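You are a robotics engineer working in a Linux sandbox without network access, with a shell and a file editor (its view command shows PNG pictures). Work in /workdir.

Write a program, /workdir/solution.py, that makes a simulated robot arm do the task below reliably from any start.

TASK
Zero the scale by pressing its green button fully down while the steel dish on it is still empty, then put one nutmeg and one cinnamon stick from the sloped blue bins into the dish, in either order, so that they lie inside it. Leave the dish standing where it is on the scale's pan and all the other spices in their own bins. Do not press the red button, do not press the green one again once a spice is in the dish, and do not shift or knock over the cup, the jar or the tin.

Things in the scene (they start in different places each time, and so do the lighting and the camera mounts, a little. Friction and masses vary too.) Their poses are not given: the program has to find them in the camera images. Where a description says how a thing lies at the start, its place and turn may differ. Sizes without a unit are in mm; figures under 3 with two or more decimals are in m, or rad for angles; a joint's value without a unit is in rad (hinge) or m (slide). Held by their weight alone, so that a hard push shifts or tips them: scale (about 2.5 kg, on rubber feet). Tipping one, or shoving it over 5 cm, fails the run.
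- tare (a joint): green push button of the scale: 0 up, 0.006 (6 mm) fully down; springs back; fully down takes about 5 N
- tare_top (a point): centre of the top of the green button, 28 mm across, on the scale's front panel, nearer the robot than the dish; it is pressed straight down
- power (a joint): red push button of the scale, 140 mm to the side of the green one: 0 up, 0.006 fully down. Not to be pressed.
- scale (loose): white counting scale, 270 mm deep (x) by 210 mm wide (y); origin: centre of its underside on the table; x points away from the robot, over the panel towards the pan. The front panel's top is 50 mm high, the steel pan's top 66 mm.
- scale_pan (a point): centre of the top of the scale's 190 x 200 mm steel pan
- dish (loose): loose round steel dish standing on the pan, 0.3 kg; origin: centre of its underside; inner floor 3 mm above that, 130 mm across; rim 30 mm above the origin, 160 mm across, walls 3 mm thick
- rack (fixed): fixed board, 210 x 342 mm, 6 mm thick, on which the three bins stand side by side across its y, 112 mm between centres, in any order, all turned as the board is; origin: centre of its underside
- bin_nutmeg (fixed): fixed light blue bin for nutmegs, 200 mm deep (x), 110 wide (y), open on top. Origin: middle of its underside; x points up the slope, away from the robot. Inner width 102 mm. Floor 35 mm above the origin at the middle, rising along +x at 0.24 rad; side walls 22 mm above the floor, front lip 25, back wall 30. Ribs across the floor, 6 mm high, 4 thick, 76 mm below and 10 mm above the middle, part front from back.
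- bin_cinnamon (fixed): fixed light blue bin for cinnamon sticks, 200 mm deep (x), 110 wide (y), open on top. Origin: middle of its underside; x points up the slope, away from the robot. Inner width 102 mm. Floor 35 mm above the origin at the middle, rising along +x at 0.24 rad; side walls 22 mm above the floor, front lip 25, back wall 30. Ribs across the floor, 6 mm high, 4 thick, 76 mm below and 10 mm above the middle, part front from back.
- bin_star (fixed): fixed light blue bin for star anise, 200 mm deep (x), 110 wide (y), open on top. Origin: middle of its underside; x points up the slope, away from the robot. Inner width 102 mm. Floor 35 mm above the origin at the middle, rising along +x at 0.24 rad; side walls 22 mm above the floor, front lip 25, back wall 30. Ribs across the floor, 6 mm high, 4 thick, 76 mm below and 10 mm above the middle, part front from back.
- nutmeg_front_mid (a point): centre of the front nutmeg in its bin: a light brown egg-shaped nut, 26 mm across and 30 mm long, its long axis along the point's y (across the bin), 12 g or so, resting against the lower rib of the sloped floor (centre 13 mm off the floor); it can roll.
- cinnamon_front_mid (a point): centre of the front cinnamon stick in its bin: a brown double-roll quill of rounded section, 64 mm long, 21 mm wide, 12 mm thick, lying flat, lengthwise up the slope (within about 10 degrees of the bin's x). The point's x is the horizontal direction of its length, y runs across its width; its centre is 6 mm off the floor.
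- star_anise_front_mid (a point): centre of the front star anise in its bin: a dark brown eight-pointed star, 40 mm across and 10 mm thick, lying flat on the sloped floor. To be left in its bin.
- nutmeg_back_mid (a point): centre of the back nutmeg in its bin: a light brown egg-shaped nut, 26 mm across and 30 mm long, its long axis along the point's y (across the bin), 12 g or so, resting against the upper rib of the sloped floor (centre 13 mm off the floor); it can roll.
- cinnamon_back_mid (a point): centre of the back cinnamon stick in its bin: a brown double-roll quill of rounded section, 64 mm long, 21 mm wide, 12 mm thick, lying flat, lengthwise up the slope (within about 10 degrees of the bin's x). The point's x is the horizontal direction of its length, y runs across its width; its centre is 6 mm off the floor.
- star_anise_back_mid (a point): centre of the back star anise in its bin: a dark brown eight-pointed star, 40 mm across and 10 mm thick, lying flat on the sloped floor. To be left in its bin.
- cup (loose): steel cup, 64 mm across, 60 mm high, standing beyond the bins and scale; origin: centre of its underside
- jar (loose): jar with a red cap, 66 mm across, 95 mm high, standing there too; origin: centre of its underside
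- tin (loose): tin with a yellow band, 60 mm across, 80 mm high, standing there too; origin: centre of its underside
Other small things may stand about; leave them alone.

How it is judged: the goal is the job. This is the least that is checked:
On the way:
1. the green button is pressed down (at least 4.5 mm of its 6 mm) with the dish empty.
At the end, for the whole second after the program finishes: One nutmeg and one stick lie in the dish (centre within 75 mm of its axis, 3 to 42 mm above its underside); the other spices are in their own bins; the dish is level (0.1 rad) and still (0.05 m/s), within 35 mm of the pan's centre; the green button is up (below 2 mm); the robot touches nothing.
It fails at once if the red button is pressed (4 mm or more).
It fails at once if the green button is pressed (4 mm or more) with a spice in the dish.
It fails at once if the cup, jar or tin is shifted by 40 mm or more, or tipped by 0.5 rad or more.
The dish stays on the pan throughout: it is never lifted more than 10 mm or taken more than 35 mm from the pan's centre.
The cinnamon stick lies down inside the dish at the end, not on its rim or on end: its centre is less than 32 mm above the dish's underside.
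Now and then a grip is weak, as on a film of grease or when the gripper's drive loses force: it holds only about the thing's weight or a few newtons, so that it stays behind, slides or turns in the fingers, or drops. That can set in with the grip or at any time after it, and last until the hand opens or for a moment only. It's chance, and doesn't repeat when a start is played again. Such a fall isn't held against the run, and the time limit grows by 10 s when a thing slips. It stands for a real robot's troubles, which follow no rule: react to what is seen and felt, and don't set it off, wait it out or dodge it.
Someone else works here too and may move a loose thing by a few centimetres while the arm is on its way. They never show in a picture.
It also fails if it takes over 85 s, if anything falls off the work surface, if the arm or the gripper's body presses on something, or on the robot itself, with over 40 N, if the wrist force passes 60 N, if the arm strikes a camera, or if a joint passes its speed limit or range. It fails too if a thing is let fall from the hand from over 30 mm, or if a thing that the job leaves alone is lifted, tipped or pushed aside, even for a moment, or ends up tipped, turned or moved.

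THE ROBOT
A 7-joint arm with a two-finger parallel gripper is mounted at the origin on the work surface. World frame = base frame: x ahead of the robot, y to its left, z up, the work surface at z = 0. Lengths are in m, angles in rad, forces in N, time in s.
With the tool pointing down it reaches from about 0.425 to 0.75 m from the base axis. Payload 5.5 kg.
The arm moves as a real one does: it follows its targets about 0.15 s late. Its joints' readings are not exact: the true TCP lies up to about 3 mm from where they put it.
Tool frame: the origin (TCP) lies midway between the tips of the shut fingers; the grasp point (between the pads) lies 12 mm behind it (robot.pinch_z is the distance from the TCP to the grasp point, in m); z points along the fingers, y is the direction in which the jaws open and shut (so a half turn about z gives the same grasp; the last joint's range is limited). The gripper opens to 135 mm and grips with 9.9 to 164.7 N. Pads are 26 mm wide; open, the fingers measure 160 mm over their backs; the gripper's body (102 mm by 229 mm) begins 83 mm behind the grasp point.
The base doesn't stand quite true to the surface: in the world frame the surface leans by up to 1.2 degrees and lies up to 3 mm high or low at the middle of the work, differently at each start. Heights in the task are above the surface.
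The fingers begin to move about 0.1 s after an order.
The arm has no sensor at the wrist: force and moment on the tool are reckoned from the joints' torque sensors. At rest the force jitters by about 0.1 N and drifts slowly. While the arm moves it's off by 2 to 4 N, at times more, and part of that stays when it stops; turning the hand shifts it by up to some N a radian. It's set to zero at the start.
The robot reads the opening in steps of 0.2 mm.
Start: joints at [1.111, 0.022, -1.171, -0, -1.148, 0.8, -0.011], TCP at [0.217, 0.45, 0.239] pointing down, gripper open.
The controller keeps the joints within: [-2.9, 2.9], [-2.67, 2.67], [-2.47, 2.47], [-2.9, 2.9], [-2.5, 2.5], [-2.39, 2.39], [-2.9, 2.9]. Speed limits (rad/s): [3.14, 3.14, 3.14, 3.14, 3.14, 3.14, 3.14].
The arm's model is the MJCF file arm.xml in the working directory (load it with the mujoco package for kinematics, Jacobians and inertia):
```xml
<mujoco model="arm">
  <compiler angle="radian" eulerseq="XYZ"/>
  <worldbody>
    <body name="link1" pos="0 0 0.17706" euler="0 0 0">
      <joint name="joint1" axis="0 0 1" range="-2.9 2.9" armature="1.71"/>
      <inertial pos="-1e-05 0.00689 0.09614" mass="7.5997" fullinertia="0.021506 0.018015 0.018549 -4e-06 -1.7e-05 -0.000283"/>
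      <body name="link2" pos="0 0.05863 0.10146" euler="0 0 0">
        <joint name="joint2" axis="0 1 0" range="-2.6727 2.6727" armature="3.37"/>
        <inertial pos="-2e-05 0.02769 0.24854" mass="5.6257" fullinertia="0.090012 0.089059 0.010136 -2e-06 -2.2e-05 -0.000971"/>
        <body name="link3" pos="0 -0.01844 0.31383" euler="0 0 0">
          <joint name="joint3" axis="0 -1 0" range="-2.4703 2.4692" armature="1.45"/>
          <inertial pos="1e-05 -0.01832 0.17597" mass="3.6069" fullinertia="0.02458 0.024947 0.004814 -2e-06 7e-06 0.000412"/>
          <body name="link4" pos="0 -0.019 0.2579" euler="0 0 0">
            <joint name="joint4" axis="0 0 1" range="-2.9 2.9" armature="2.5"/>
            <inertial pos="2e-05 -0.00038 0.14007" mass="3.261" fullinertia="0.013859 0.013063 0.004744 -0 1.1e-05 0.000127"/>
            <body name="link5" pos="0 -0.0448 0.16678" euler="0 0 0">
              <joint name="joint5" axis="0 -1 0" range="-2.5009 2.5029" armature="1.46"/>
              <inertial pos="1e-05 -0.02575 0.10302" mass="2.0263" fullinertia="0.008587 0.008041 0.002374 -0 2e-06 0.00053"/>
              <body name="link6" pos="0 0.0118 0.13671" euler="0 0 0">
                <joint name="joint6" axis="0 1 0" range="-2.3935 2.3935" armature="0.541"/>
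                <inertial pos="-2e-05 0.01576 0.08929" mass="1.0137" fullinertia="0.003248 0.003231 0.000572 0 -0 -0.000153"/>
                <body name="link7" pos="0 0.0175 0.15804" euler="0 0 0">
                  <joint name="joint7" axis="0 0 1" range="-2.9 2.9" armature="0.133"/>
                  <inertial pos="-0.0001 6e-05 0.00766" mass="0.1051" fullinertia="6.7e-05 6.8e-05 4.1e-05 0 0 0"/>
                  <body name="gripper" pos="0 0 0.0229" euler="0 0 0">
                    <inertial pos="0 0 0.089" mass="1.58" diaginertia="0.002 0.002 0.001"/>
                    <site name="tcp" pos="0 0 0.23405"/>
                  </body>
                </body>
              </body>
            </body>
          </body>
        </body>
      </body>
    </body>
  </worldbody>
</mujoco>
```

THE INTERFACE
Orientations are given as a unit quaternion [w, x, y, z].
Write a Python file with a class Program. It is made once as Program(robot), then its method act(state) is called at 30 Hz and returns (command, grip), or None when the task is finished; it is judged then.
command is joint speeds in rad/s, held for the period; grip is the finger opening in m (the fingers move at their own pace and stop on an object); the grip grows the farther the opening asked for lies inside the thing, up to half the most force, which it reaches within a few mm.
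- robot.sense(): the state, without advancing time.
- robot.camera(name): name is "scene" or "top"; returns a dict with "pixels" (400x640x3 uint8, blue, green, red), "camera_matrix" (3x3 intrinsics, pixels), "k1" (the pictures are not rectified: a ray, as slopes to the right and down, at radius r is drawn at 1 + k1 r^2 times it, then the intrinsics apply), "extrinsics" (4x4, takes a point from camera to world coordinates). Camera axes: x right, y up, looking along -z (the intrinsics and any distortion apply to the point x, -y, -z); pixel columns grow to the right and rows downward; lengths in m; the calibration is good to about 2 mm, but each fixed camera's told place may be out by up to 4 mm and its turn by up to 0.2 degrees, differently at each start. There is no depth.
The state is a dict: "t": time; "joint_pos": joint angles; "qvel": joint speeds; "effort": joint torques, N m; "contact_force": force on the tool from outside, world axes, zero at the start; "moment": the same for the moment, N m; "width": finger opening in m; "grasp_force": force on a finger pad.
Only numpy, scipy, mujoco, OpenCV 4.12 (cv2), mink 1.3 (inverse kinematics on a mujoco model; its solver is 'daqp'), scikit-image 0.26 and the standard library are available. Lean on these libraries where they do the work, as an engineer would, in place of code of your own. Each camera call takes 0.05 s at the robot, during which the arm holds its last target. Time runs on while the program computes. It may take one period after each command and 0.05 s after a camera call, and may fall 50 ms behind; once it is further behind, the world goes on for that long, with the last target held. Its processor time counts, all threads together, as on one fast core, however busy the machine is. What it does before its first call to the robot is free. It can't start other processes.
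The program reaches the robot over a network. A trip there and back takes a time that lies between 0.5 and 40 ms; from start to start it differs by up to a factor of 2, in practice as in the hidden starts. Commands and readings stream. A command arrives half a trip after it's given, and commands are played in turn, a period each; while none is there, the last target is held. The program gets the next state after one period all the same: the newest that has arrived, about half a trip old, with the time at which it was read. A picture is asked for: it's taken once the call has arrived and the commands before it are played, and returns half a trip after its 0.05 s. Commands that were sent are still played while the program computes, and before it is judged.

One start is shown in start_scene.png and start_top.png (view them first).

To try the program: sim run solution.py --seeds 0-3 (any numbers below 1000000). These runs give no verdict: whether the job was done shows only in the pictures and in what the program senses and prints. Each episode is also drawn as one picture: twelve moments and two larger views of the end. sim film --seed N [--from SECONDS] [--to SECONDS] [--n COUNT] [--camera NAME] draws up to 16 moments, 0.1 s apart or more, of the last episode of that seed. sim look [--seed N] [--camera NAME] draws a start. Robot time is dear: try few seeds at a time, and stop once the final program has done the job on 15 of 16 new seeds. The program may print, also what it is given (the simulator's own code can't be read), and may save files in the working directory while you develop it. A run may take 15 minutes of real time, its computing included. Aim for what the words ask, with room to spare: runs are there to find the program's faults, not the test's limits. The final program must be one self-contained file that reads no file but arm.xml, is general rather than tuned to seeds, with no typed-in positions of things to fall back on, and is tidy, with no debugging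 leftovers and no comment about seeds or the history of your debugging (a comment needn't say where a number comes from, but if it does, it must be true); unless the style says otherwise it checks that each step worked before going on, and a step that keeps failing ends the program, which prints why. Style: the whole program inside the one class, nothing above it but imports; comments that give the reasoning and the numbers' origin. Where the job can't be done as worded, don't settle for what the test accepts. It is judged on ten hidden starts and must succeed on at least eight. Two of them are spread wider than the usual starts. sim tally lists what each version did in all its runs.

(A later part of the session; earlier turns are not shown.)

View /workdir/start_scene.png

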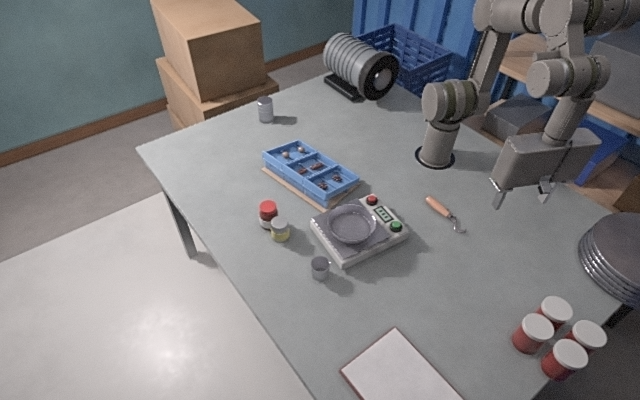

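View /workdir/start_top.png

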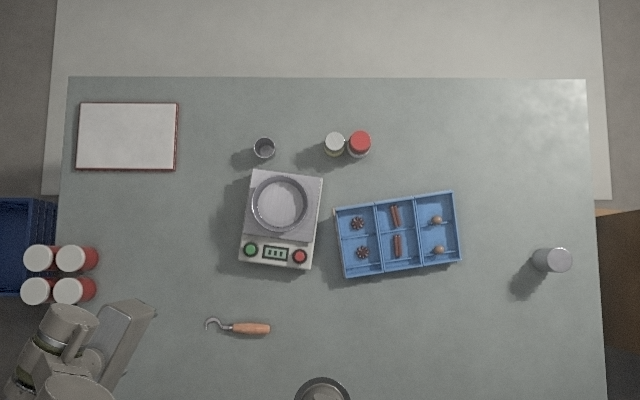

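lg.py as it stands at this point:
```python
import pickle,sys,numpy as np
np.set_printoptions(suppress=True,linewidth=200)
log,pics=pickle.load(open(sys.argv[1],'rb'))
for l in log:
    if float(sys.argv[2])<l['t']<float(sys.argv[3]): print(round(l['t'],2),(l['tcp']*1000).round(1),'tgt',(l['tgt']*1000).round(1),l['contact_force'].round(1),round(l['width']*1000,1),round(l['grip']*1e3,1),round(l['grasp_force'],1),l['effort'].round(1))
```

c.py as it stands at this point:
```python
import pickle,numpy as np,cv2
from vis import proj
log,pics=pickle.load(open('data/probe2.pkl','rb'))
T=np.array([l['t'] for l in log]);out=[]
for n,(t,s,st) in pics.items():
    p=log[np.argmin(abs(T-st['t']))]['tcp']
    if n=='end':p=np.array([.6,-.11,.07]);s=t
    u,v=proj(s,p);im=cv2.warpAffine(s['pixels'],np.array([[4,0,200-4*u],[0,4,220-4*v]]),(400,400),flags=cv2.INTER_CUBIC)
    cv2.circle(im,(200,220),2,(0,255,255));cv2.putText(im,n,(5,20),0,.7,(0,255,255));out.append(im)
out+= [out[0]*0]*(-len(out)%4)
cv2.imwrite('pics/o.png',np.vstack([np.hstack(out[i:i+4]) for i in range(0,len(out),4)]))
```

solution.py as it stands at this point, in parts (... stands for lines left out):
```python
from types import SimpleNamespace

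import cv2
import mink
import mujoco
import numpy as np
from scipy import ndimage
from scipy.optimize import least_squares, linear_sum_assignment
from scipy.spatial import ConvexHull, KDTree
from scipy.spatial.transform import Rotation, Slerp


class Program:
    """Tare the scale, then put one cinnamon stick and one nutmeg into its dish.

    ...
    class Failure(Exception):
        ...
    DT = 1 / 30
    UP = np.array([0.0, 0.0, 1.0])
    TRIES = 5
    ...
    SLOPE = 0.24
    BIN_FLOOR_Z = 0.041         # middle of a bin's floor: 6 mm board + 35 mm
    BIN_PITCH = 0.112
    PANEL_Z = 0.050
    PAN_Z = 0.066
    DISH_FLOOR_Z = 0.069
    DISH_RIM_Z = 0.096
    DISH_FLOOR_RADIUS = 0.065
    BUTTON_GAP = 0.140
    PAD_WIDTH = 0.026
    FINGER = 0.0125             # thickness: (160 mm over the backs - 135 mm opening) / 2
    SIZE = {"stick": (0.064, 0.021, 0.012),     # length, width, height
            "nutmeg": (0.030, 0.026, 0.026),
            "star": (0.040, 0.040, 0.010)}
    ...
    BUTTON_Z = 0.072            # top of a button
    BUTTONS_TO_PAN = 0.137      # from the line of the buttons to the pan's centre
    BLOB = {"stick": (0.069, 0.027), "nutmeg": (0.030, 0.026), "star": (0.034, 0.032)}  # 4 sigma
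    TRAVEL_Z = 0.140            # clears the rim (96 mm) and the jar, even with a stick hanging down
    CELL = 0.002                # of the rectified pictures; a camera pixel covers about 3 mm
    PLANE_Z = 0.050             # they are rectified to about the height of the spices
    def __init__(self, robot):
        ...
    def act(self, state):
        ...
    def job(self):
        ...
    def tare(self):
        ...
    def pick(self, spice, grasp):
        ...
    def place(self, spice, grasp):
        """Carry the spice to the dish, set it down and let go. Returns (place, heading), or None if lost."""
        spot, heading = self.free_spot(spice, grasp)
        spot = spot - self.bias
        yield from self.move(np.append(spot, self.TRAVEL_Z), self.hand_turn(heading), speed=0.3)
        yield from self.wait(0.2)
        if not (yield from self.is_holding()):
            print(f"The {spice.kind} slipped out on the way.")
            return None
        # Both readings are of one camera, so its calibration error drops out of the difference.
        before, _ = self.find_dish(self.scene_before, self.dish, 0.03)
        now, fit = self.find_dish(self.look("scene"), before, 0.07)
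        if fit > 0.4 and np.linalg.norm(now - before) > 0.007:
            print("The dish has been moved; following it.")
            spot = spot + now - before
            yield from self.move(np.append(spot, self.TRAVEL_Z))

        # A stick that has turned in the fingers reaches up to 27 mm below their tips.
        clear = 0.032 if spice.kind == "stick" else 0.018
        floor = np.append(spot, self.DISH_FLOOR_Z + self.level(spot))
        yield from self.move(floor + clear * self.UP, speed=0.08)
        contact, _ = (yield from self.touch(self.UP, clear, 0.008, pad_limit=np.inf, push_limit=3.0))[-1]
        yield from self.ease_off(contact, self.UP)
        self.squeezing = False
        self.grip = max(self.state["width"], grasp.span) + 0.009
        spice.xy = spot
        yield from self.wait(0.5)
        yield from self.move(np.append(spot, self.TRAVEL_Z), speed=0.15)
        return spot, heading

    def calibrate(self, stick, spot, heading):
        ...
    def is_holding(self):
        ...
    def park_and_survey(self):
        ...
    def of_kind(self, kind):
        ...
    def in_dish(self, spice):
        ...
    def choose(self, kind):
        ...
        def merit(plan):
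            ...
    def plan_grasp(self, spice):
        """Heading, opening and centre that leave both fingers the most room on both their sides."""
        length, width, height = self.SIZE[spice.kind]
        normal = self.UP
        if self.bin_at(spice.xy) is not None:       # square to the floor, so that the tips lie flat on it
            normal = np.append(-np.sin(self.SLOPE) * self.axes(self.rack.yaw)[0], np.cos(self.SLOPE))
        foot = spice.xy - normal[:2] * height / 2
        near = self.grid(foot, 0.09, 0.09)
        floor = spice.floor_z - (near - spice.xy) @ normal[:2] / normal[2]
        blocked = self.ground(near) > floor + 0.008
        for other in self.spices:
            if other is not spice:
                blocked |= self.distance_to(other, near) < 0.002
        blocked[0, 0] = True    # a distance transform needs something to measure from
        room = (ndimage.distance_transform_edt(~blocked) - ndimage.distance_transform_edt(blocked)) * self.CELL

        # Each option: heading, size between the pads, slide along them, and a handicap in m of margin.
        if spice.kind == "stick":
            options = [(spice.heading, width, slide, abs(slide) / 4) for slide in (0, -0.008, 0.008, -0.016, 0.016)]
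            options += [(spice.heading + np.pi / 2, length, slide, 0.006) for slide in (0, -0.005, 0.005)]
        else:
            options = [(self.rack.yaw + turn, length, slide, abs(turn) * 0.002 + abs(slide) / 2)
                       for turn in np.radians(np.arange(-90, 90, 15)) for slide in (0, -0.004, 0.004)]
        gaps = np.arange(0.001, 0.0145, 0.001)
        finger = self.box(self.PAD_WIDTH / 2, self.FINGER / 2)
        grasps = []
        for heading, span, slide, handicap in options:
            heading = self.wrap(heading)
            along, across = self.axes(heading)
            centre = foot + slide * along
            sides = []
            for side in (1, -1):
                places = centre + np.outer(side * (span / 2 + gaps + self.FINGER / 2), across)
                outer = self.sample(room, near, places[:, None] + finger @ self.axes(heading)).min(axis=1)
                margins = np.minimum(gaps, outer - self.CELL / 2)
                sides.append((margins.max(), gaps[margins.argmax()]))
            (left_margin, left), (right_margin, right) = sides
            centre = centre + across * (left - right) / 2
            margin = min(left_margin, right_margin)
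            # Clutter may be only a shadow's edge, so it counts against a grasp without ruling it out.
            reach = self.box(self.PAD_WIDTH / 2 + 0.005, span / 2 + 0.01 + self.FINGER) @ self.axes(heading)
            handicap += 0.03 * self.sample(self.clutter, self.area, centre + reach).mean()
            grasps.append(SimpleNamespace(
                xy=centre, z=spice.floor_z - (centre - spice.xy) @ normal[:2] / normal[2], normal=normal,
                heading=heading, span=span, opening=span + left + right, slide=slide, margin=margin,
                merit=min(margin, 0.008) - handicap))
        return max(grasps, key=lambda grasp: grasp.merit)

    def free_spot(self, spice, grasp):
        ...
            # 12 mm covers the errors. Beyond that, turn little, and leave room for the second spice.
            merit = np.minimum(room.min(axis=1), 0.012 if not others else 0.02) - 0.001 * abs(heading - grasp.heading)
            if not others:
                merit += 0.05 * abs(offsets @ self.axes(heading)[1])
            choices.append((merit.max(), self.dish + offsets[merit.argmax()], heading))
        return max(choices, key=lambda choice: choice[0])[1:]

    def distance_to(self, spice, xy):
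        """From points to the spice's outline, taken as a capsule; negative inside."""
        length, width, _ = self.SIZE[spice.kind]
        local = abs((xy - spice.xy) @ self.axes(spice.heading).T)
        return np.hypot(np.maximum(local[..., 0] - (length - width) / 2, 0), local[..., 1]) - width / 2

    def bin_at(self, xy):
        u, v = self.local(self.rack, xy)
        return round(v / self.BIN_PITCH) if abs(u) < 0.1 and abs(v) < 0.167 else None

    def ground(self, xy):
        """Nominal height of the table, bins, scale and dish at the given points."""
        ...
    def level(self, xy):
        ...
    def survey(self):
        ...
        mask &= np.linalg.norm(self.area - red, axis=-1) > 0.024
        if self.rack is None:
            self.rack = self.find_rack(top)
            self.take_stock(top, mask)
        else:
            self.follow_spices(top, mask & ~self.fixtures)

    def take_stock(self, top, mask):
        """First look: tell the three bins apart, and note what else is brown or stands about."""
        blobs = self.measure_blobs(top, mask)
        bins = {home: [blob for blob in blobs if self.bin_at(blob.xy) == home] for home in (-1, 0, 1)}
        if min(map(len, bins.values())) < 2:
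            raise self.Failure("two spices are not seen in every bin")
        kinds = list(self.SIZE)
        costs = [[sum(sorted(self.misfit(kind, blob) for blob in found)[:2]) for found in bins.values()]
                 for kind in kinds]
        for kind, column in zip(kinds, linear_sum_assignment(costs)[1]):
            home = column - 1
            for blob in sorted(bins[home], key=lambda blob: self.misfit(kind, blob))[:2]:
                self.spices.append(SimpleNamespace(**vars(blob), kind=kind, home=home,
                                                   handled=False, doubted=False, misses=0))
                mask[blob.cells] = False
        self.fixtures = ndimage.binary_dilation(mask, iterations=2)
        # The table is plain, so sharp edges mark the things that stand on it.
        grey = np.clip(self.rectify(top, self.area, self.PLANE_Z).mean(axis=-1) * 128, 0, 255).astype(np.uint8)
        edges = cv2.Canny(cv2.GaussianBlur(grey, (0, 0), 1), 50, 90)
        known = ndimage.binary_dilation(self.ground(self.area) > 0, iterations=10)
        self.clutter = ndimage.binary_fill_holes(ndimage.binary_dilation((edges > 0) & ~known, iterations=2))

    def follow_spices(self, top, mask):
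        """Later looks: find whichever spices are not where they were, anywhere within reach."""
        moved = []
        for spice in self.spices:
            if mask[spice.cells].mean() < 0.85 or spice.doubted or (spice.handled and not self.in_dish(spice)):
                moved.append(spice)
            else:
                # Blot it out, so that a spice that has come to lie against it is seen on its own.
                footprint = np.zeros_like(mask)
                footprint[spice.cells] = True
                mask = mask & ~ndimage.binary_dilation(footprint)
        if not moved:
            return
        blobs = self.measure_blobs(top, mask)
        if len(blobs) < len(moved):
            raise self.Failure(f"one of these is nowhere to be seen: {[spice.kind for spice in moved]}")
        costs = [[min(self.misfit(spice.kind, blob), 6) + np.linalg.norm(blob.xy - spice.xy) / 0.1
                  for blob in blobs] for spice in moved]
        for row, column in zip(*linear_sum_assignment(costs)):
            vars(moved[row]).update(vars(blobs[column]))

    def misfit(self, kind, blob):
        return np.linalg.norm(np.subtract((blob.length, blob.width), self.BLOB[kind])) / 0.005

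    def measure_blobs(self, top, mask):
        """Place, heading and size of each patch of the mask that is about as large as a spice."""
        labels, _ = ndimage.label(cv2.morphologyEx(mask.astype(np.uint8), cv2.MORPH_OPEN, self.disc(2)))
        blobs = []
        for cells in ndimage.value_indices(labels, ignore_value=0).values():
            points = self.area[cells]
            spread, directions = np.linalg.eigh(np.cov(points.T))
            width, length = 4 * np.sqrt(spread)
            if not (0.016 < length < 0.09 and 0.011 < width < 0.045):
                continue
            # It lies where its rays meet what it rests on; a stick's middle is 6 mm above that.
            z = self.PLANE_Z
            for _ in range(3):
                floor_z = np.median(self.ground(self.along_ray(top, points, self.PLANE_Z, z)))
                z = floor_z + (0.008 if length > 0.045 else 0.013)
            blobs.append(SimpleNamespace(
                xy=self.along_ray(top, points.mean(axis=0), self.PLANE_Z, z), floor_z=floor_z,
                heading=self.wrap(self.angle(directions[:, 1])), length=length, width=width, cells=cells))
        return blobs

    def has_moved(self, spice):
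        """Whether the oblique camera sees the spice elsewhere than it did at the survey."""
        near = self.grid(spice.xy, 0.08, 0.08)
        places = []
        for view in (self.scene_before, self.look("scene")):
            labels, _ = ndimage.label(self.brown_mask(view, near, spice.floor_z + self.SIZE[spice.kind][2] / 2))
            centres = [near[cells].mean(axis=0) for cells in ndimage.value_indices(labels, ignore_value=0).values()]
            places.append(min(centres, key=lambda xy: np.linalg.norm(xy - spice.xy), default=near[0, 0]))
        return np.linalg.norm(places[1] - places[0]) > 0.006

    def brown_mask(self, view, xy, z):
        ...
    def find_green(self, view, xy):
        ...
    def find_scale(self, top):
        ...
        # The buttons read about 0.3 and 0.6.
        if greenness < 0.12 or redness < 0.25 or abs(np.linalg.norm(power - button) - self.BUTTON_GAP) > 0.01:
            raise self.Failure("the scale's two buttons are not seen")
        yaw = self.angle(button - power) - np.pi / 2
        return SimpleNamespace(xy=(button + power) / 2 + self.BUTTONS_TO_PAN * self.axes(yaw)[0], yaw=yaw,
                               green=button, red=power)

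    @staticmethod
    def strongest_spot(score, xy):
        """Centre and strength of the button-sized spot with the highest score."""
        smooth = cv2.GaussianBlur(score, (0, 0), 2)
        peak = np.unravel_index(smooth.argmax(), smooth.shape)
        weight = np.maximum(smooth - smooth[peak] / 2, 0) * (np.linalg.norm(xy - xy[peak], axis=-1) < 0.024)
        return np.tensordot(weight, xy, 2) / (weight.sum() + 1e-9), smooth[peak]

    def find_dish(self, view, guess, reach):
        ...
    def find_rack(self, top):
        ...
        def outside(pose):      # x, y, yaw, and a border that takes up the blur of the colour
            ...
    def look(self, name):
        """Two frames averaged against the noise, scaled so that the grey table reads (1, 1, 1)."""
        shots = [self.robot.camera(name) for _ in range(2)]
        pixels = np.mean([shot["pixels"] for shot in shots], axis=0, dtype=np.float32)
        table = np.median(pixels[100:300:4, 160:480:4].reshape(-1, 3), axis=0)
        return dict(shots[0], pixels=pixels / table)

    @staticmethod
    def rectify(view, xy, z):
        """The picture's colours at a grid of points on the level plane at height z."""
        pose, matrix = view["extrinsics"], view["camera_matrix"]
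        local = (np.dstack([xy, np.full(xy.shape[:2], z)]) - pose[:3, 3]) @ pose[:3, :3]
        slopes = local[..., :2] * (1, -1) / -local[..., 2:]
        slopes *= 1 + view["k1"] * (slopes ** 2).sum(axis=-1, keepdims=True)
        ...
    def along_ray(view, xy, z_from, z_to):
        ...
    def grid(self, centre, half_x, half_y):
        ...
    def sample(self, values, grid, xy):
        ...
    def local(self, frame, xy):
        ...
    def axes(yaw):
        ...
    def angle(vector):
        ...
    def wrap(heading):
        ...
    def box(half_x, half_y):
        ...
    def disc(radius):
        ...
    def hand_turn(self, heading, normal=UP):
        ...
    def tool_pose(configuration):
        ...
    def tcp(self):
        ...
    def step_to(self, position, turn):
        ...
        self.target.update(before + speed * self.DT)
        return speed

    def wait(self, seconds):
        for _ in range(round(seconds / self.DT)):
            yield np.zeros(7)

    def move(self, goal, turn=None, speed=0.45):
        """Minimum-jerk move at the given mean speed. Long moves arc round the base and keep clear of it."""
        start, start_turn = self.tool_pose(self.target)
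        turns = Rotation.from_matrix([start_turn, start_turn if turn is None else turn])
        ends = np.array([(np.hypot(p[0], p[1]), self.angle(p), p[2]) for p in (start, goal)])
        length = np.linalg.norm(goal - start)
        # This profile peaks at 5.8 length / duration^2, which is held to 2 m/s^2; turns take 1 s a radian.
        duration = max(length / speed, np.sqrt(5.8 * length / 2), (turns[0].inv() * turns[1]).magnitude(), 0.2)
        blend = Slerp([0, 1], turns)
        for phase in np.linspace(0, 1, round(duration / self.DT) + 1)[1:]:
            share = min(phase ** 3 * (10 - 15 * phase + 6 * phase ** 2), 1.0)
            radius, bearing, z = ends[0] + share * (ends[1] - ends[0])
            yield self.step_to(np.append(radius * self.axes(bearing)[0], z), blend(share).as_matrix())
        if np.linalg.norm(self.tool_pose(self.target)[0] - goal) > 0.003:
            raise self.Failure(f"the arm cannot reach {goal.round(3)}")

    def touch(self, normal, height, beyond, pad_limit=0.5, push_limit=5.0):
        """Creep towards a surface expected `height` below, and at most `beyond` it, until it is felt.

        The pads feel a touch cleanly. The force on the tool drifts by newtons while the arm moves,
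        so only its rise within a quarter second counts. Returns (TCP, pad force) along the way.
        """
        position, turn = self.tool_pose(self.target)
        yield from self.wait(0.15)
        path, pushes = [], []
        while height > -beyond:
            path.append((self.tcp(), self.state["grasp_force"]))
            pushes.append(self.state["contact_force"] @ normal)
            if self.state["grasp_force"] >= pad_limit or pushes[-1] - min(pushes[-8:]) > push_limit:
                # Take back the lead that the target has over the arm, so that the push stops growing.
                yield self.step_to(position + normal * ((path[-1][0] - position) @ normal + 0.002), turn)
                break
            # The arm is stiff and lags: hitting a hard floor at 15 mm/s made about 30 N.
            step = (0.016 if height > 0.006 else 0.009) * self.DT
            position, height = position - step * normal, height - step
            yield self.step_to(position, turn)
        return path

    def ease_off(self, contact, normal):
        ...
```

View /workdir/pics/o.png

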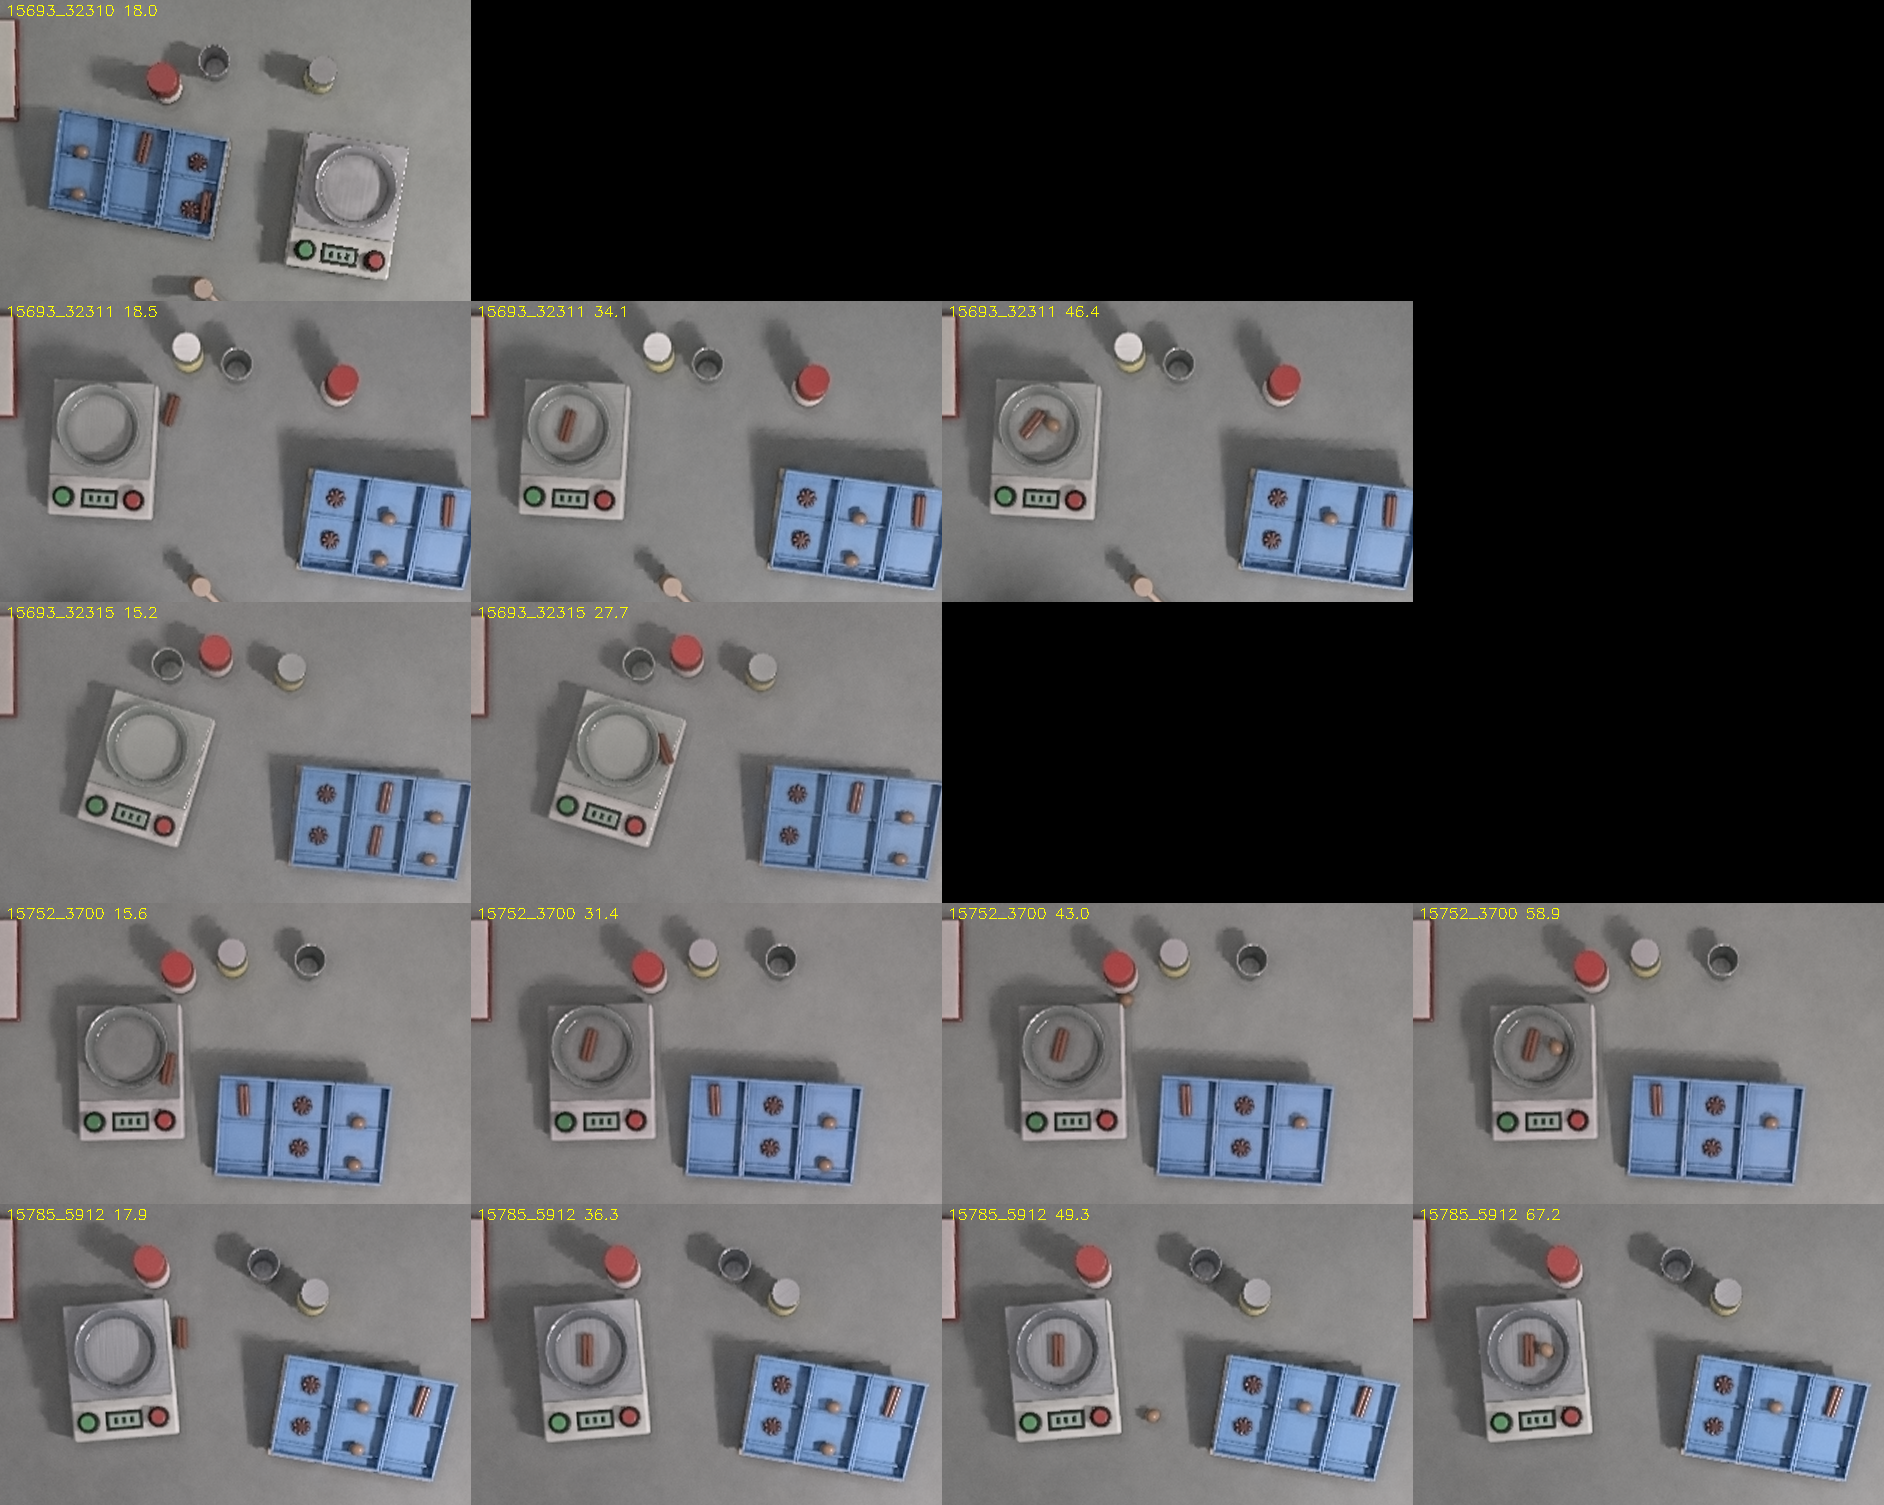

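```bash
cd /workdir; python lg.py data/run_15752_3700.pkl 53.3 54.7 | cut -c1-90
cat > noise.py <<'E'
import pickle,glob,numpy as np
for f in sorted(glob.glob('data/run_15[3-9]*')):
    log,_=pickle.load(open(f,'rb'));z=np.array([l['tgt'][2] for l in log]);F=np.array([l['contact_force'][2] for l in log]);sq=np.array([l['sq'] for l in log])
    v=np.diff(z,prepend=z[0])*30;on=sq&((abs(v+.016)<.0005)|(abs(v+.009)<.0005))
    from scipy import ndimage
    L,n=ndimage.label(on);o=[]
    for k in range(1,n+1):
        i=np.where(L==k)[0]
        if len(i)>8:
            g=F[i[:-2]];r=[g[j]-g[max(0,j-7):j+1].min() for j in range(len(g))];o.append((round(max(r),1),int(np.argmax(r)),len(g),F[i[-1]+1:i[-1]+5].round(1)-F[i[-3]].round(1)))
    print(f,[(float(a),b,c,d.round(1).tolist()) for a,b,c,d in o])
E
python noise.py
```

```text
53.33 [611.1 189.1 141. ] tgt [610.2 190.  130.4] [-3.6  7.1  1.2] 26.5 25.8 32.9 [  6.2 -
53.36 [611.  189.2 140.7] tgt [610.2 190.  126.3] [-3.4  6.9  1.6] 26.5 25.8 32.9 [  6.3 -
53.39 [611.  189.3 140. ] tgt [610.2 190.  121.6] [-3.3  6.9  2.7] 26.5 25.8 32.9 [  6.5 -
53.42 [611.  189.3 138.8] tgt [610.2 190.  116.6] [-3.   7.1  3.2] 26.5 25.8 32.9 [  6.3 -
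53.46 [610.9 189.4 137. ] tgt [610.2 190.  111.5] [-3.1  7.3  3.3] 26.5 25.8 32.9 [  6.2 -
53.49 [610.9 189.4 134.7] tgt [610.2 190.  106.5] [-3.2  6.7  3.4] 26.5 25.8 32.9 [  6.5 -
53.52 [610.7 189.4 131.8] tgt [610.2 190.  101.8] [-3.1  6.2  1.7] 26.5 25.8 32.9 [  6.9 -
53.56 [610.6 189.4 128.3] tgt [610.2 190.   97.7] [-4.   7.   0.9] 26.5 25.8 32.9 [  6.3 -
53.59 [610.3 189.3 124.5] tgt [610.2 190.   94.2] [-4.5  7.3  0.4] 26.5 25.8 32.9 [  6.1 -
53.62 [610.1 189.2 120.5] tgt [610.2 190.   91.6] [-3.2  8.2  0.2] 26.5 25.8 32.9 [  5.6 -
53.66 [609.7 189.2 116.3] tgt [610.2 190.   89.7] [-2.9  7.8  0. ] 26.5 25.8 32.9 [  5.9 -
53.69 [609.4 189.1 112.2] tgt [610.2 190.   88.6] [-4.   6.6 -0.7] 26.5 25.8 32.9 [  6.6 -
53.73 [609.2 189.  108.4] tgt [610.2 190.   88.2] [-5.4  6.1 -1.4] 26.5 25.8 32.9 [  6.8 -
53.76 [609.5 189.1 105.1] tgt [610.2 190.   88.1] [-7.4  5.8 -1. ] 26.5 25.8 32.9 [  6.9 -
53.79 [609.9 189.2 101.9] tgt [610.2 190.   88.1] [-5.9  5.8 -1.9] 26.5 25.8 32.9 [  7.  -
53.83 [610.3 189.3  99. ] tgt [610.2 190.   88.1] [-5.8  5.8 -1.3] 26.5 25.8 32.9 [  7.  -
53.86 [610.5 189.4  96.5] tgt [610.2 190.   88.1] [-5.6  5.6 -1.6] 26.5 25.8 32.9 [  7.1 -
53.89 [610.5 189.4  94.6] tgt [610.2 190.   88.1] [-4.9  6.1 -2.2] 26.5 25.8 32.9 [  6.9 -
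53.92 [610.5 189.4  93.1] tgt [610.2 190.   87.6] [-4.9  6.1 -2.1] 26.5 25.8 32.9 [  6.8 -
53.96 [610.5 189.4  92.1] tgt [610.2 190.   87.1] [-4.8  6.  -1.1] 26.5 25.8 32.9 [  6.8 -
53.99 [610.6 189.4  91.3] tgt [610.2 190.   86.5] [-4.5  6.3 -0.7] 26.5 25.8 32.9 [  6.7 -
54.02 [610.7 189.4  90.8] tgt [610.2 190.   86. ] [-4.   6.5 -0. ] 26.5 25.8 32.9 [  6.5 -
54.06 [610.7 189.5  90.3] tgt [610.2 190.   85.5] [-4.1  6.3  0.2] 26.5 25.8 32.9 [  6.6 -
54.09 [610.8 189.5  89.8] tgt [610.2 190.   84.9] [-4.2  6.3  0.6] 26.5 25.8 32.9 [  6.6 -
54.12 [610.8 189.5  89.3] tgt [610.2 190.   91.3] [-4.5  6.2  0.9] 26.5 25.8 32.9 [  6.5 -
54.16 [610.9 189.5  88.7] tgt [610.2 190.   91.6] [-4.6  6.4  0.3] 26.5 25.8 32.9 [  6.5 -
54.19 [610.9 189.5  88.1] tgt [610.2 190.   93. ] [-4.8  6.3 -0. ] 26.5 25.8 32.9 [  6.5 -
54.23 [610.8 189.5  87.6] tgt [610.2 190.   95.3] [-4.8  6.5 -1.3] 26.5 25.8 32.9 [  6.4 -
54.26 [610.9 189.5  87.6] tgt [610.2 190.   97.6] [-4.9  6.5  0.3] 26.5 25.8 32.9 [  6.3 -
54.29 [610.8 189.5  87.6] tgt [610.2 190.   99. ] [-5.1  6.3 -0.4] 26.5 25.8 32.9 [  6.4 -
54.33 [610.9 189.5  87.6] tgt [610.2 190.   99.3] [-4.8  6.4  0.2] 26.5 25.8 32.9 [  6.3 -
54.36 [611.1 189.6  87.9] tgt [610.2 190.   99.3] [-5.3  5.9 -1.4] 26.5 25.8 32.9 [  6.4 -
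54.39 [611.7 189.7  89. ] tgt [610.2 190.   99.3] [-4.2  6.4 -0.4] 26.5 25.8 32.9 [  6.4 -
54.42 [611.8 189.8  90.5] tgt [610.2 190.   99.3] [-3.8  6.6 -0.3] 26.5 25.8 32.9 [  6.3 -
54.46 [611.8 189.8  92.1] tgt [610.2 190.   99.3] [-3.5  6.1 -0.4] 26.5 25.8 32.9 [  6.5 -
54.49 [611.7 189.7  93.5] tgt [610.2 190.   99.3] [-3.9  5.6  0. ] 26.5 25.8 32.9 [  6.8 -
54.52 [611.7 189.8  94.6] tgt [610.2 190.   99.3] [-3.7  5.2  0.4] 26.5 25.8 32.9 [  7.1 -
54.56 [611.8 189.8  95.4] tgt [610.1 190.   99.2] [-3.7  4.8  0.9] 26.5 25.8 32.9 [  7.3 -
54.59 [611.9 189.8  96. ] tgt [610.1 190.   98.9] [-3.8  4.9  0.9] 26.5 25.8 32.9 [  7.3 -
54.62 [611.9 189.8  96.5] tgt [610.1 190.   98.1] [-3.7  5.   0.6] 26.5 25.8 32.9 [  7.2 -
54.66 [612.  189.8  96.8] tgt [610.1 190.   97. ] [-3.4  5.   0.6] 26.5 25.8 32.9 [  7.2 -
54.69 [612.  189.8  97.1] tgt [610.1 190.   95.5] [-3.3  4.8  0.8] 26.5 25.8 32.9 [  7.4 -
data/run_15330_16339.pkl [(1.6, 20, 75, [7.4, 9.4, 11.3, 11.0]), (1.5, 7, 30, [3.0, 6.5, 8.4, 7.9])]
data/run_15330_16340.pkl [(1.6, 15, 78, [7.3, 10.1, 12.3, 11.9]), (1.2, 26, 53, [4.8, 7.2, 8.9, 8.5])]
data/run_15458_19325.pkl [(1.7, 8, 68, [3.8, 5.8, 7.3, 6.7]), (0.7, 25, 31, [5.1, 7.6, 9.3, 8.9])]
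data/run_15459_19322.pkl [(1.8, 15, 64, [3.9, 7.2, 9.7, 9.2]), (1.6, 7, 22, [6.7, 11.3, 14.3, 13.4])]
data/run_15459_19323.pkl [(1.6, 4, 72, [6.8, 9.5, 11.6, 11.2]), (0.8, 6, 28, [4.0, 6.9, 8.7, 8.1])]
data/run_15459_19324.pkl [(1.2, 17, 72, [4.7, 7.1, 10.1, 9.5]), (0.7, 23, 25, [7.4, 10.9, 13.6, 12.9])]
data/run_15540_22803.pkl [(1.5, 5, 63, [6.4, 9.5, 12.4, 12.3]), (1.6, 20, 22, [6.7, 11.7, 15.8, 15.7])]
data/run_15541_22806.pkl [(0.8, 14, 74, [6.2, 7.9, 10.8, 11.1]), (0.9, 7, 29, [4.3, 6.9, 9.6, 9.4])]
data/run_15542_22809.pkl [(1.8, 47, 78, [5.6, 7.8, 9.8, 9.0]), (1.1, 15, 53, [4.5, 6.4, 8.0, 7.3])]
data/run_15562_24003.pkl [(1.5, 24, 78, [6.2, 8.5, 11.6, 11.8]), (1.1, 30, 34, [5.4, 8.0, 10.5, 9.9])]
data/run_15693_32310.pkl []
data/run_15693_32311.pkl [(0.9, 5, 59, [6.2, 9.2, 11.8, 11.1])]
data/run_15693_32314.pkl []
data/run_15693_32315.pkl []
data/run_15729_2262.pkl [(1.6, 7, 80, [7.3, 9.9, 12.1, 11.3]), (1.6, 6, 48, [4.1, 7.0, 8.6, 8.1])]
data/run_15752_3700.pkl [(1.6, 38, 72, [3.7, 6.2, 9.0, 8.7])]
data/run_15752_3703.pkl [(1.7, 6, 76, [8.0, 10.4, 13.3, 12.9])]
data/run_15785_5912.pkl [(1.5, 50, 57, [6.9, 9.5, 12.4, 11.6]), (1.5, 4, 38, [6.6, 9.1, 11.7, 11.1])]
```

```bash
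cd /workdir; python - <<'E'
s=open('solution.py').read()
def rep(a,b):
    global s
    assert s.count(a)==1,a
    s=s.replace(a,b)
a=s.index("    def take_stock");b=s.index("    def has_moved")
s=s[:a]+'''    def take_stock(self, top, mask):
        """First look: tell the three bins apart, and note what else is brown or stands about."""
        blobs = [self.measure(top, cells) for cells in self.patches(mask)]
        bins = {home: [blob for blob in blobs if self.bin_at(blob.xy) == home] for home in (-1, 0, 1)}
        if min(map(len, bins.values())) < 2:
            raise self.Failure("two spices are not seen in every bin")

        def misfit(kind, blob):
            return np.linalg.norm(np.subtract((blob.length, blob.width), self.BLOB[kind]))

        kinds = list(self.SIZE)
        costs = [[sum(sorted(misfit(kind, blob) for blob in found)[:2]) for found in bins.values()] for kind in kinds]
        for kind, column in zip(kinds, linear_sum_assignment(costs)[1]):
            home = column - 1
            for blob in sorted(bins[home], key=lambda blob: misfit(kind, blob))[:2]:
                self.spices.append(SimpleNamespace(**vars(blob), kind=kind, home=home,
                                                   handled=False, doubted=False, misses=0))
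                mask[blob.cells] = False
        self.fixtures = ndimage.binary_dilation(mask, iterations=2)
        # The table is plain, so sharp edges mark the things that stand on it.
        grey = np.clip(self.rectify(top, self.area, self.PLANE_Z).mean(axis=-1) * 128, 0, 255).astype(np.uint8)
        edges = cv2.Canny(cv2.GaussianBlur(grey, (0, 0), 1), 50, 90)
        known = ndimage.binary_dilation(self.ground(self.area) > 0, iterations=10)
        self.clutter = ndimage.binary_fill_holes(ndimage.binary_dilation((edges > 0) & ~known, iterations=2))

    def follow_spices(self, top, mask):
        """Later looks: find each spice again, anywhere within reach, by its outline.

        Each one found is blotted out, those left alone first, so a dropped spice that has come to
        lie against another is seen on its own.
        """
        patch = self.grid((0, 0), 0.044, 0.044)
        for spice in sorted(self.spices, key=lambda spice: spice.handled):
            # Where it was last known is likelier than elsewhere, and near is likelier than far.
            away = np.linalg.norm(self.along_ray(top, self.area, self.PLANE_Z, spice.floor_z) - spice.xy, axis=-1)
            doubt = 0.3 * np.minimum(away / 0.05, 1) + 0.2 * away
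            matches = []
            for heading in np.radians(np.arange(0, 180, 12)) if spice.kind == "stick" else (0.0,):
                outside = self.capsule(patch, heading, *self.BLOB[spice.kind])
                body, rim = outside < 0, (outside > 0.003) & (outside < 0.008)
                fit = cv2.filter2D(np.float32(mask), -1, body / body.sum() - 0.5 * rim / rim.sum())
                cell = np.unravel_index(np.where(fit > 0.25, fit - doubt, -1).argmax(), fit.shape)
                matches.append((fit[cell] - doubt[cell], fit[cell], cell, heading))
            _, fit, cell, heading = max(matches, key=lambda match: (match[1] > 0.25, match[0]))
            if fit <= 0.25:
                raise self.Failure(f"a {spice.kind} is nowhere to be seen")
            own = self.capsule(self.area - self.area[cell], heading, *self.BLOB[spice.kind]) < 0.004
            vars(spice).update(vars(self.measure(top, np.nonzero(mask & own))))
            mask = mask & ~own

    @staticmethod
    def patches(mask):
        return list(ndimage.value_indices(ndimage.label(mask)[0], ignore_value=0).values())

    def measure(self, top, cells):
        """Place, heading and size of the spice that covers these cells of the rectified picture."""
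        points = self.area[cells]
        spread, directions = np.linalg.eigh(np.cov(points.T))
        width, length = 4 * np.sqrt(abs(spread))
        # It is where its rays meet what it rests on, plus the height at which its outline is seen.
        z = self.PLANE_Z
        for _ in range(3):
            floor_z = np.median(self.ground(self.along_ray(top, points, self.PLANE_Z, z)))
            z = floor_z + (0.008 if length > 0.045 else 0.013)
        return SimpleNamespace(xy=self.along_ray(top, points.mean(axis=0), self.PLANE_Z, z), floor_z=floor_z,
                               heading=self.wrap(self.angle(directions[:, 1])), length=length, width=width, cells=cells)

'''+s[b:]
rep('''            labels, _ = ndimage.label(self.brown_mask(view, near, spice.floor_z + self.SIZE[spice.kind][2] / 2))
            centres = [near[cells].mean(axis=0) for cells in ndimage.value_indices(labels, ignore_value=0).values()]
''','''            mask = self.brown_mask(view, near, spice.floor_z + self.SIZE[spice.kind][2] / 2)
            centres = [near[cells].mean(axis=0) for cells in self.patches(mask)]
''')
a=s.index("    def distance_to");b=s.index("    def bin_at")
s=s[:a]+'''    def distance_to(self, spice, xy):
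        return self.capsule(xy - spice.xy, spice.heading, *self.SIZE[spice.kind][:2])

'''+s[b:]
rep('''    @staticmethod
    def axes(yaw):''','''    def capsule(self, xy, heading, length, width):
        """Distance of points from the outline of a round-ended bar at the origin; negative inside."""
        local = abs(xy @ self.axes(heading).T)
        return np.hypot(np.maximum(local[..., 0] - (length - width) / 2, 0), local[..., 1]) - width / 2

    @staticmethod
    def axes(yaw):''')
rep('''            options += [(spice.heading + np.pi / 2, length, slide, 0.006) for slide in (0, -0.005, 0.005)]
''','''            options += [(spice.heading + np.pi / 2, length, slide, 0.005 + abs(slide) / 4)
                        for slide in (0, -0.004, 0.004, -0.008, 0.008, -0.011, 0.011)]
''')
rep('''slide in (0, -0.004, 0.004)]''','''slide in (0, -0.004, 0.004, -0.007, 0.007)]''')
rep("pad_limit=np.inf, push_limit=3.0","pad_limit=np.inf")
rep('''        yield from self.wait(0.15)
        path''','''        yield from self.wait(0.25)
        path''')
rep('''self.hand_turn(heading), speed=0.3)''','''self.hand_turn(heading), speed=0.22, arc=False)''')
rep('''        spot = spot - self.bias
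''','''        spot = spot - self.bias
        # Straight and unhurried: should it slip, it falls short of the dish and is not flung far.
''')
rep('''    def move(self, goal, turn=None, speed=0.45):
        """Minimum-jerk move at the given mean speed. Long moves arc round the base and keep clear of it."""''','''    def move(self, goal, turn=None, speed=0.45, arc=True):
        """Minimum-jerk move at the given mean speed. By default it arcs round the base, to keep clear of it."""''')
rep('''            yield self.step_to(np.append(radius * self.axes(bearing)[0], z), blend(share).as_matrix())
''','''            position = np.append(radius * self.axes(bearing)[0], z) if arc else start + share * (goal - start)
            yield self.step_to(position, blend(share).as_matrix())
''')
rep("from scipy.spatial import ConvexHull, KDTree","from scipy.spatial import ConvexHull")
open('solution.py','w').write(s)
E
cat > replay.py <<'E'
import pickle,sys,time,numpy as np,cv2
from solution import Program
np.set_printoptions(suppress=True,linewidth=200,precision=3);tiles=[]
for f in sys.argv[1:]:
    log,pics=pickle.load(open(f,'rb'));T=[dict(v,pixels=v['pixels'].astype(np.float32)) for t,n,v in pics if n=='top']
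    p=Program(None);print(f)
    for k,v in enumerate(T):
        p.look=lambda n:v;t=time.process_time()
        old=[s.xy for s in p.spices]
        try:
            p.survey()
            print('  ',round(time.process_time()-t,2),[(s.kind,s.handled,round(np.linalg.norm(s.xy-o)*1e3),round(s.length*1e3),round(s.width*1e3),round(s.floor_z*1e3),bool(p.in_dish(s))) for s,o in zip(p.spices,old) if np.linalg.norm(s.xy-o)>.0015],end=' ')
            m=[k for k in('stick','nutmeg') if not any(map(p.in_dish,p.of_kind(k)))]
            if m:
                try: s,g=p.choose(m[0])
                except p.Failure as e:
                    print(e,end=' ');s=[s for s in p.of_kind(m[0]) if s.handled][0];g=p.plan_grasp(s)
                s.handled=True;print('->',m[0],'margin %.1f span %.0f open %.0f slide %.0f'%(g.margin*1e3,g.span*1e3,g.opening*1e3,g.slide*1e3),end='')
                if p.bin_at(s.xy)!=s.home:
                    xy=np.stack(np.meshgrid(np.arange(.08,-.08,-.0005),np.arange(.08,-.08,-.0005),indexing='ij'),-1)+s.xy
                    o=np.clip(p.rectify(v,xy,s.floor_z+.008)*128,0,255).astype(np.uint8)
                    for sd in(1,-1):
                        c=g.xy+np.array([[a*.013,sd*(g.opening/2+b*.0125)] for a,b in((1,0),(1,1),(-1,1),(-1,0))])@p.axes(g.heading)
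                        cv2.polylines(o,[((xy[0,0]-c)/.0005)[:,::-1].round().astype(np.int32)],True,(0,255,0))
                    tiles.append(o)
            print()
        except p.Failure as e: print('FAIL',e)
tiles+=[tiles[0]*0]*(-len(tiles)%5)
cv2.imwrite('pics/o.png',np.vstack([np.hstack(tiles[i:i+5]) for i in range(0,len(tiles),5)]))
E
python replay.py data/run_15[3-9]*
```

View /workdir/pics/o.png

```text
data/run_15330_16339.pkl
   0.15 [] -> stick margin 11.1 span 21 open 47 slide 0
   0.41 [('stick', True, 437, 73, 30, 69, True)] -> nutmeg margin 7.0 span 30 open 51 slide 0
   0.4 [('nutmeg', True, 500, 31, 28, 69, True)] 
data/run_15330_16340.pkl
   0.15 [] -> stick margin 11.9 span 21 open 47 slide 0
   0.41 [('stick', True, 284, 75, 30, 69, True)] -> nutmeg margin 9.7 span 30 open 53 slide 0
   0.39 [('nutmeg', True, 436, 34, 31, 69, True)] 
data/run_15458_19325.pkl
   0.14 [] -> stick margin 11.3 span 21 open 47 slide 0
   0.4 [('stick', True, 3, 66, 25, 32, False)] -> stick margin 10.3 span 21 open 46 slide 0
   0.42 [('stick', True, 206, 72, 29, 69, True)] -> nutmeg margin 10.0 span 30 open 53 slide 0
   0.44 [('nutmeg', True, 367, 30, 28, 69, True)] 
data/run_15459_19322.pkl
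   0.15 [] -> stick margin 10.0 span 21 open 45 slide 0
   0.43 [('stick', True, 288, 77, 31, 69, True)] -> nutmeg margin 10.3 span 30 open 53 slide 0
   0.42 [('nutmeg', True, 473, 33, 27, 69, True)] 
data/run_15459_19323.pkl
   0.15 [] -> stick margin 10.0 span 21 open 45 slide 0
   0.4 [('stick', True, 523, 74, 32, 69, True)] -> nutmeg margin 9.0 span 30 open 52 slide 0
   0.41 [('nutmeg', True, 311, 34, 29, 69, True)] 
data/run_15459_19324.pkl
   0.15 [] -> stick margin 12.8 span 21 open 48 slide 0
   0.45 [('stick', True, 433, 75, 30, 69, True)] -> nutmeg margin 9.0 span 30 open 52 slide 0
   0.45 [('nutmeg', True, 368, 35, 29, 69, True)] 
data/run_15540_22803.pkl
   0.17 [] -> stick margin 11.0 span 21 open 46 slide 0
   0.43 [('stick', True, 295, 72, 30, 69, True)] -> nutmeg margin 9.0 span 30 open 53 slide 0
   0.42 [('nutmeg', True, 477, 32, 29, 69, True)] 
data/run_15541_22806.pkl
   0.19 [] -> stick margin 10.3 span 21 open 46 slide 0
   0.49 [('stick', True, 307, 72, 31, 69, True)] -> nutmeg margin 10.0 span 30 open 53 slide 0
   0.48 [('nutmeg', True, 470, 33, 30, 69, True)] 
data/run_15542_22809.pkl
   0.2 [] -> stick margin 13.0 span 21 open 48 slide 0
   0.51 [('stick', True, 507, 73, 31, 69, True)] -> nutmeg margin 7.7 span 30 open 52 slide 0
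   0.49 [('nutmeg', True, 378, 32, 28, 69, True)] 
data/run_15562_24003.pkl
   0.15 [] -> stick margin 10.1 span 21 open 46 slide 0
   0.41 [('stick', True, 481, 71, 29, 69, True)] -> nutmeg margin 8.1 span 30 open 53 slide 0
   0.39 [('nutmeg', True, 445, 31, 27, 69, True)] 
data/run_15693_32310.pkl
   0.14 [] -> stick margin 10.1 span 21 open 46 slide 0
   0.41 [('stick', True, 142, 62, 24, 31, False), ('star', False, 14, 39, 34, 28, False), ('star', False, 5, 35, 33, 51, False)] -> stick margin 3.0 span 64 open 75 slide 4
data/run_15693_32311.pkl
   0.18 [] -> stick margin 11.7 span 21 open 47 slide 0
   0.43 [('stick', True, 618, 69, 29, 0, False)] -> stick margin 9.4 span 64 open 88 slide -11
   0.39 [('stick', True, 150, 73, 31, 69, True)] -> nutmeg margin 7.5 span 30 open 52 slide 0
   0.43 [('stick', True, 11, 72, 31, 69, True), ('nutmeg', True, 599, 34, 28, 69, True)] 
data/run_15693_32314.pkl
   0.17 [] -> stick margin 12.0 span 21 open 47 slide 0
   0.46 [('stick', True, 361, 75, 30, 69, True)] -> nutmeg margin 10.9 span 30 open 53 slide 0
   0.46 [('stick', True, 42, 75, 31, 69, True), ('nutmeg', True, 237, 34, 30, 69, True)] 
data/run_15693_32315.pkl
   0.16 [] -> stick margin 13.0 span 21 open 48 slide 0
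   0.43 [('stick', True, 3, 65, 25, 32, False)] -> stick margin 12.0 span 21 open 47 slide 0
   0.45 [('stick', True, 403, 70, 27, 66, False)] -> stick margin 3.9 span 64 open 91 slide 11
data/run_15729_2262.pkl
   0.17 [] -> stick margin 13.0 span 21 open 48 slide 0
   0.48 [('stick', True, 251, 70, 29, 0, False)] -> stick margin 14.0 span 21 open 49 slide 0
   0.45 [('stick', True, 261, 71, 30, 69, True)] -> nutmeg margin 8.0 span 30 open 52 slide 0
   0.41 [('nutmeg', True, 246, 29, 26, 0, False)] -> nutmeg margin 14.0 span 30 open 58 slide 0
   0.42 [('nutmeg', True, 526, 30, 28, 69, True)] 
data/run_15752_3700.pkl
   0.15 [] -> stick margin 12.0 span 21 open 47 slide 0
   0.39 [('stick', True, 205, 74, 30, 66, False)] -> stick margin 9.8 span 64 open 92 slide -11
   0.41 [('stick', True, 108, 74, 31, 69, True)] -> nutmeg margin 11.0 span 30 open 53 slide 0
   0.4 [('nutmeg', True, 483, 32, 29, 0, False)] -> nutmeg margin 10.1 span 30 open 58 slide -4
   0.38 [('nutmeg', True, 134, 33, 29, 69, True)] 
data/run_15752_3703.pkl
   0.13 [] -> stick margin 11.0 span 21 open 46 slide 0
   0.38 [('stick', True, 292, 65, 27, 0, False)] -> stick margin 14.0 span 21 open 49 slide 0
   0.39 [('stick', True, 193, 71, 28, 69, True)] -> nutmeg margin 10.9 span 30 open 53 slide 0
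   0.42 [('nutmeg', True, 306, 30, 26, 69, True)] 
data/run_15785_5912.pkl
   0.15 [] -> stick margin 10.1 span 21 open 46 slide 0
   0.41 [('stick', True, 514, 71, 30, 0, False)] -> stick margin 7.0 span 64 open 86 slide 4
   0.41 [('stick', True, 131, 74, 32, 69, True)] -> nutmeg margin 9.0 span 30 open 52 slide 0
   0.39 [('nutmeg', True, 303, 31, 28, 0, False)] -> nutmeg margin 14.0 span 30 open 58 slide 0
   0.38 [('nutmeg', True, 194, 34, 30, 69, True)] 
/workdir/solution.py:460: RuntimeWarning: Degrees of freedom <= 0 for slice
  spread, directions = np.linalg.eigh(np.cov(points.T))
numpy/lib/_function_base_impl.py:2914: RuntimeWarning: divide by zero encountered in divide
  c *= np.true_divide(1, fact)
numpy/lib/_function_base_impl.py:2914: RuntimeWarning: invalid value encountered in multiply
  c *= np.true_divide(1, fact)
```

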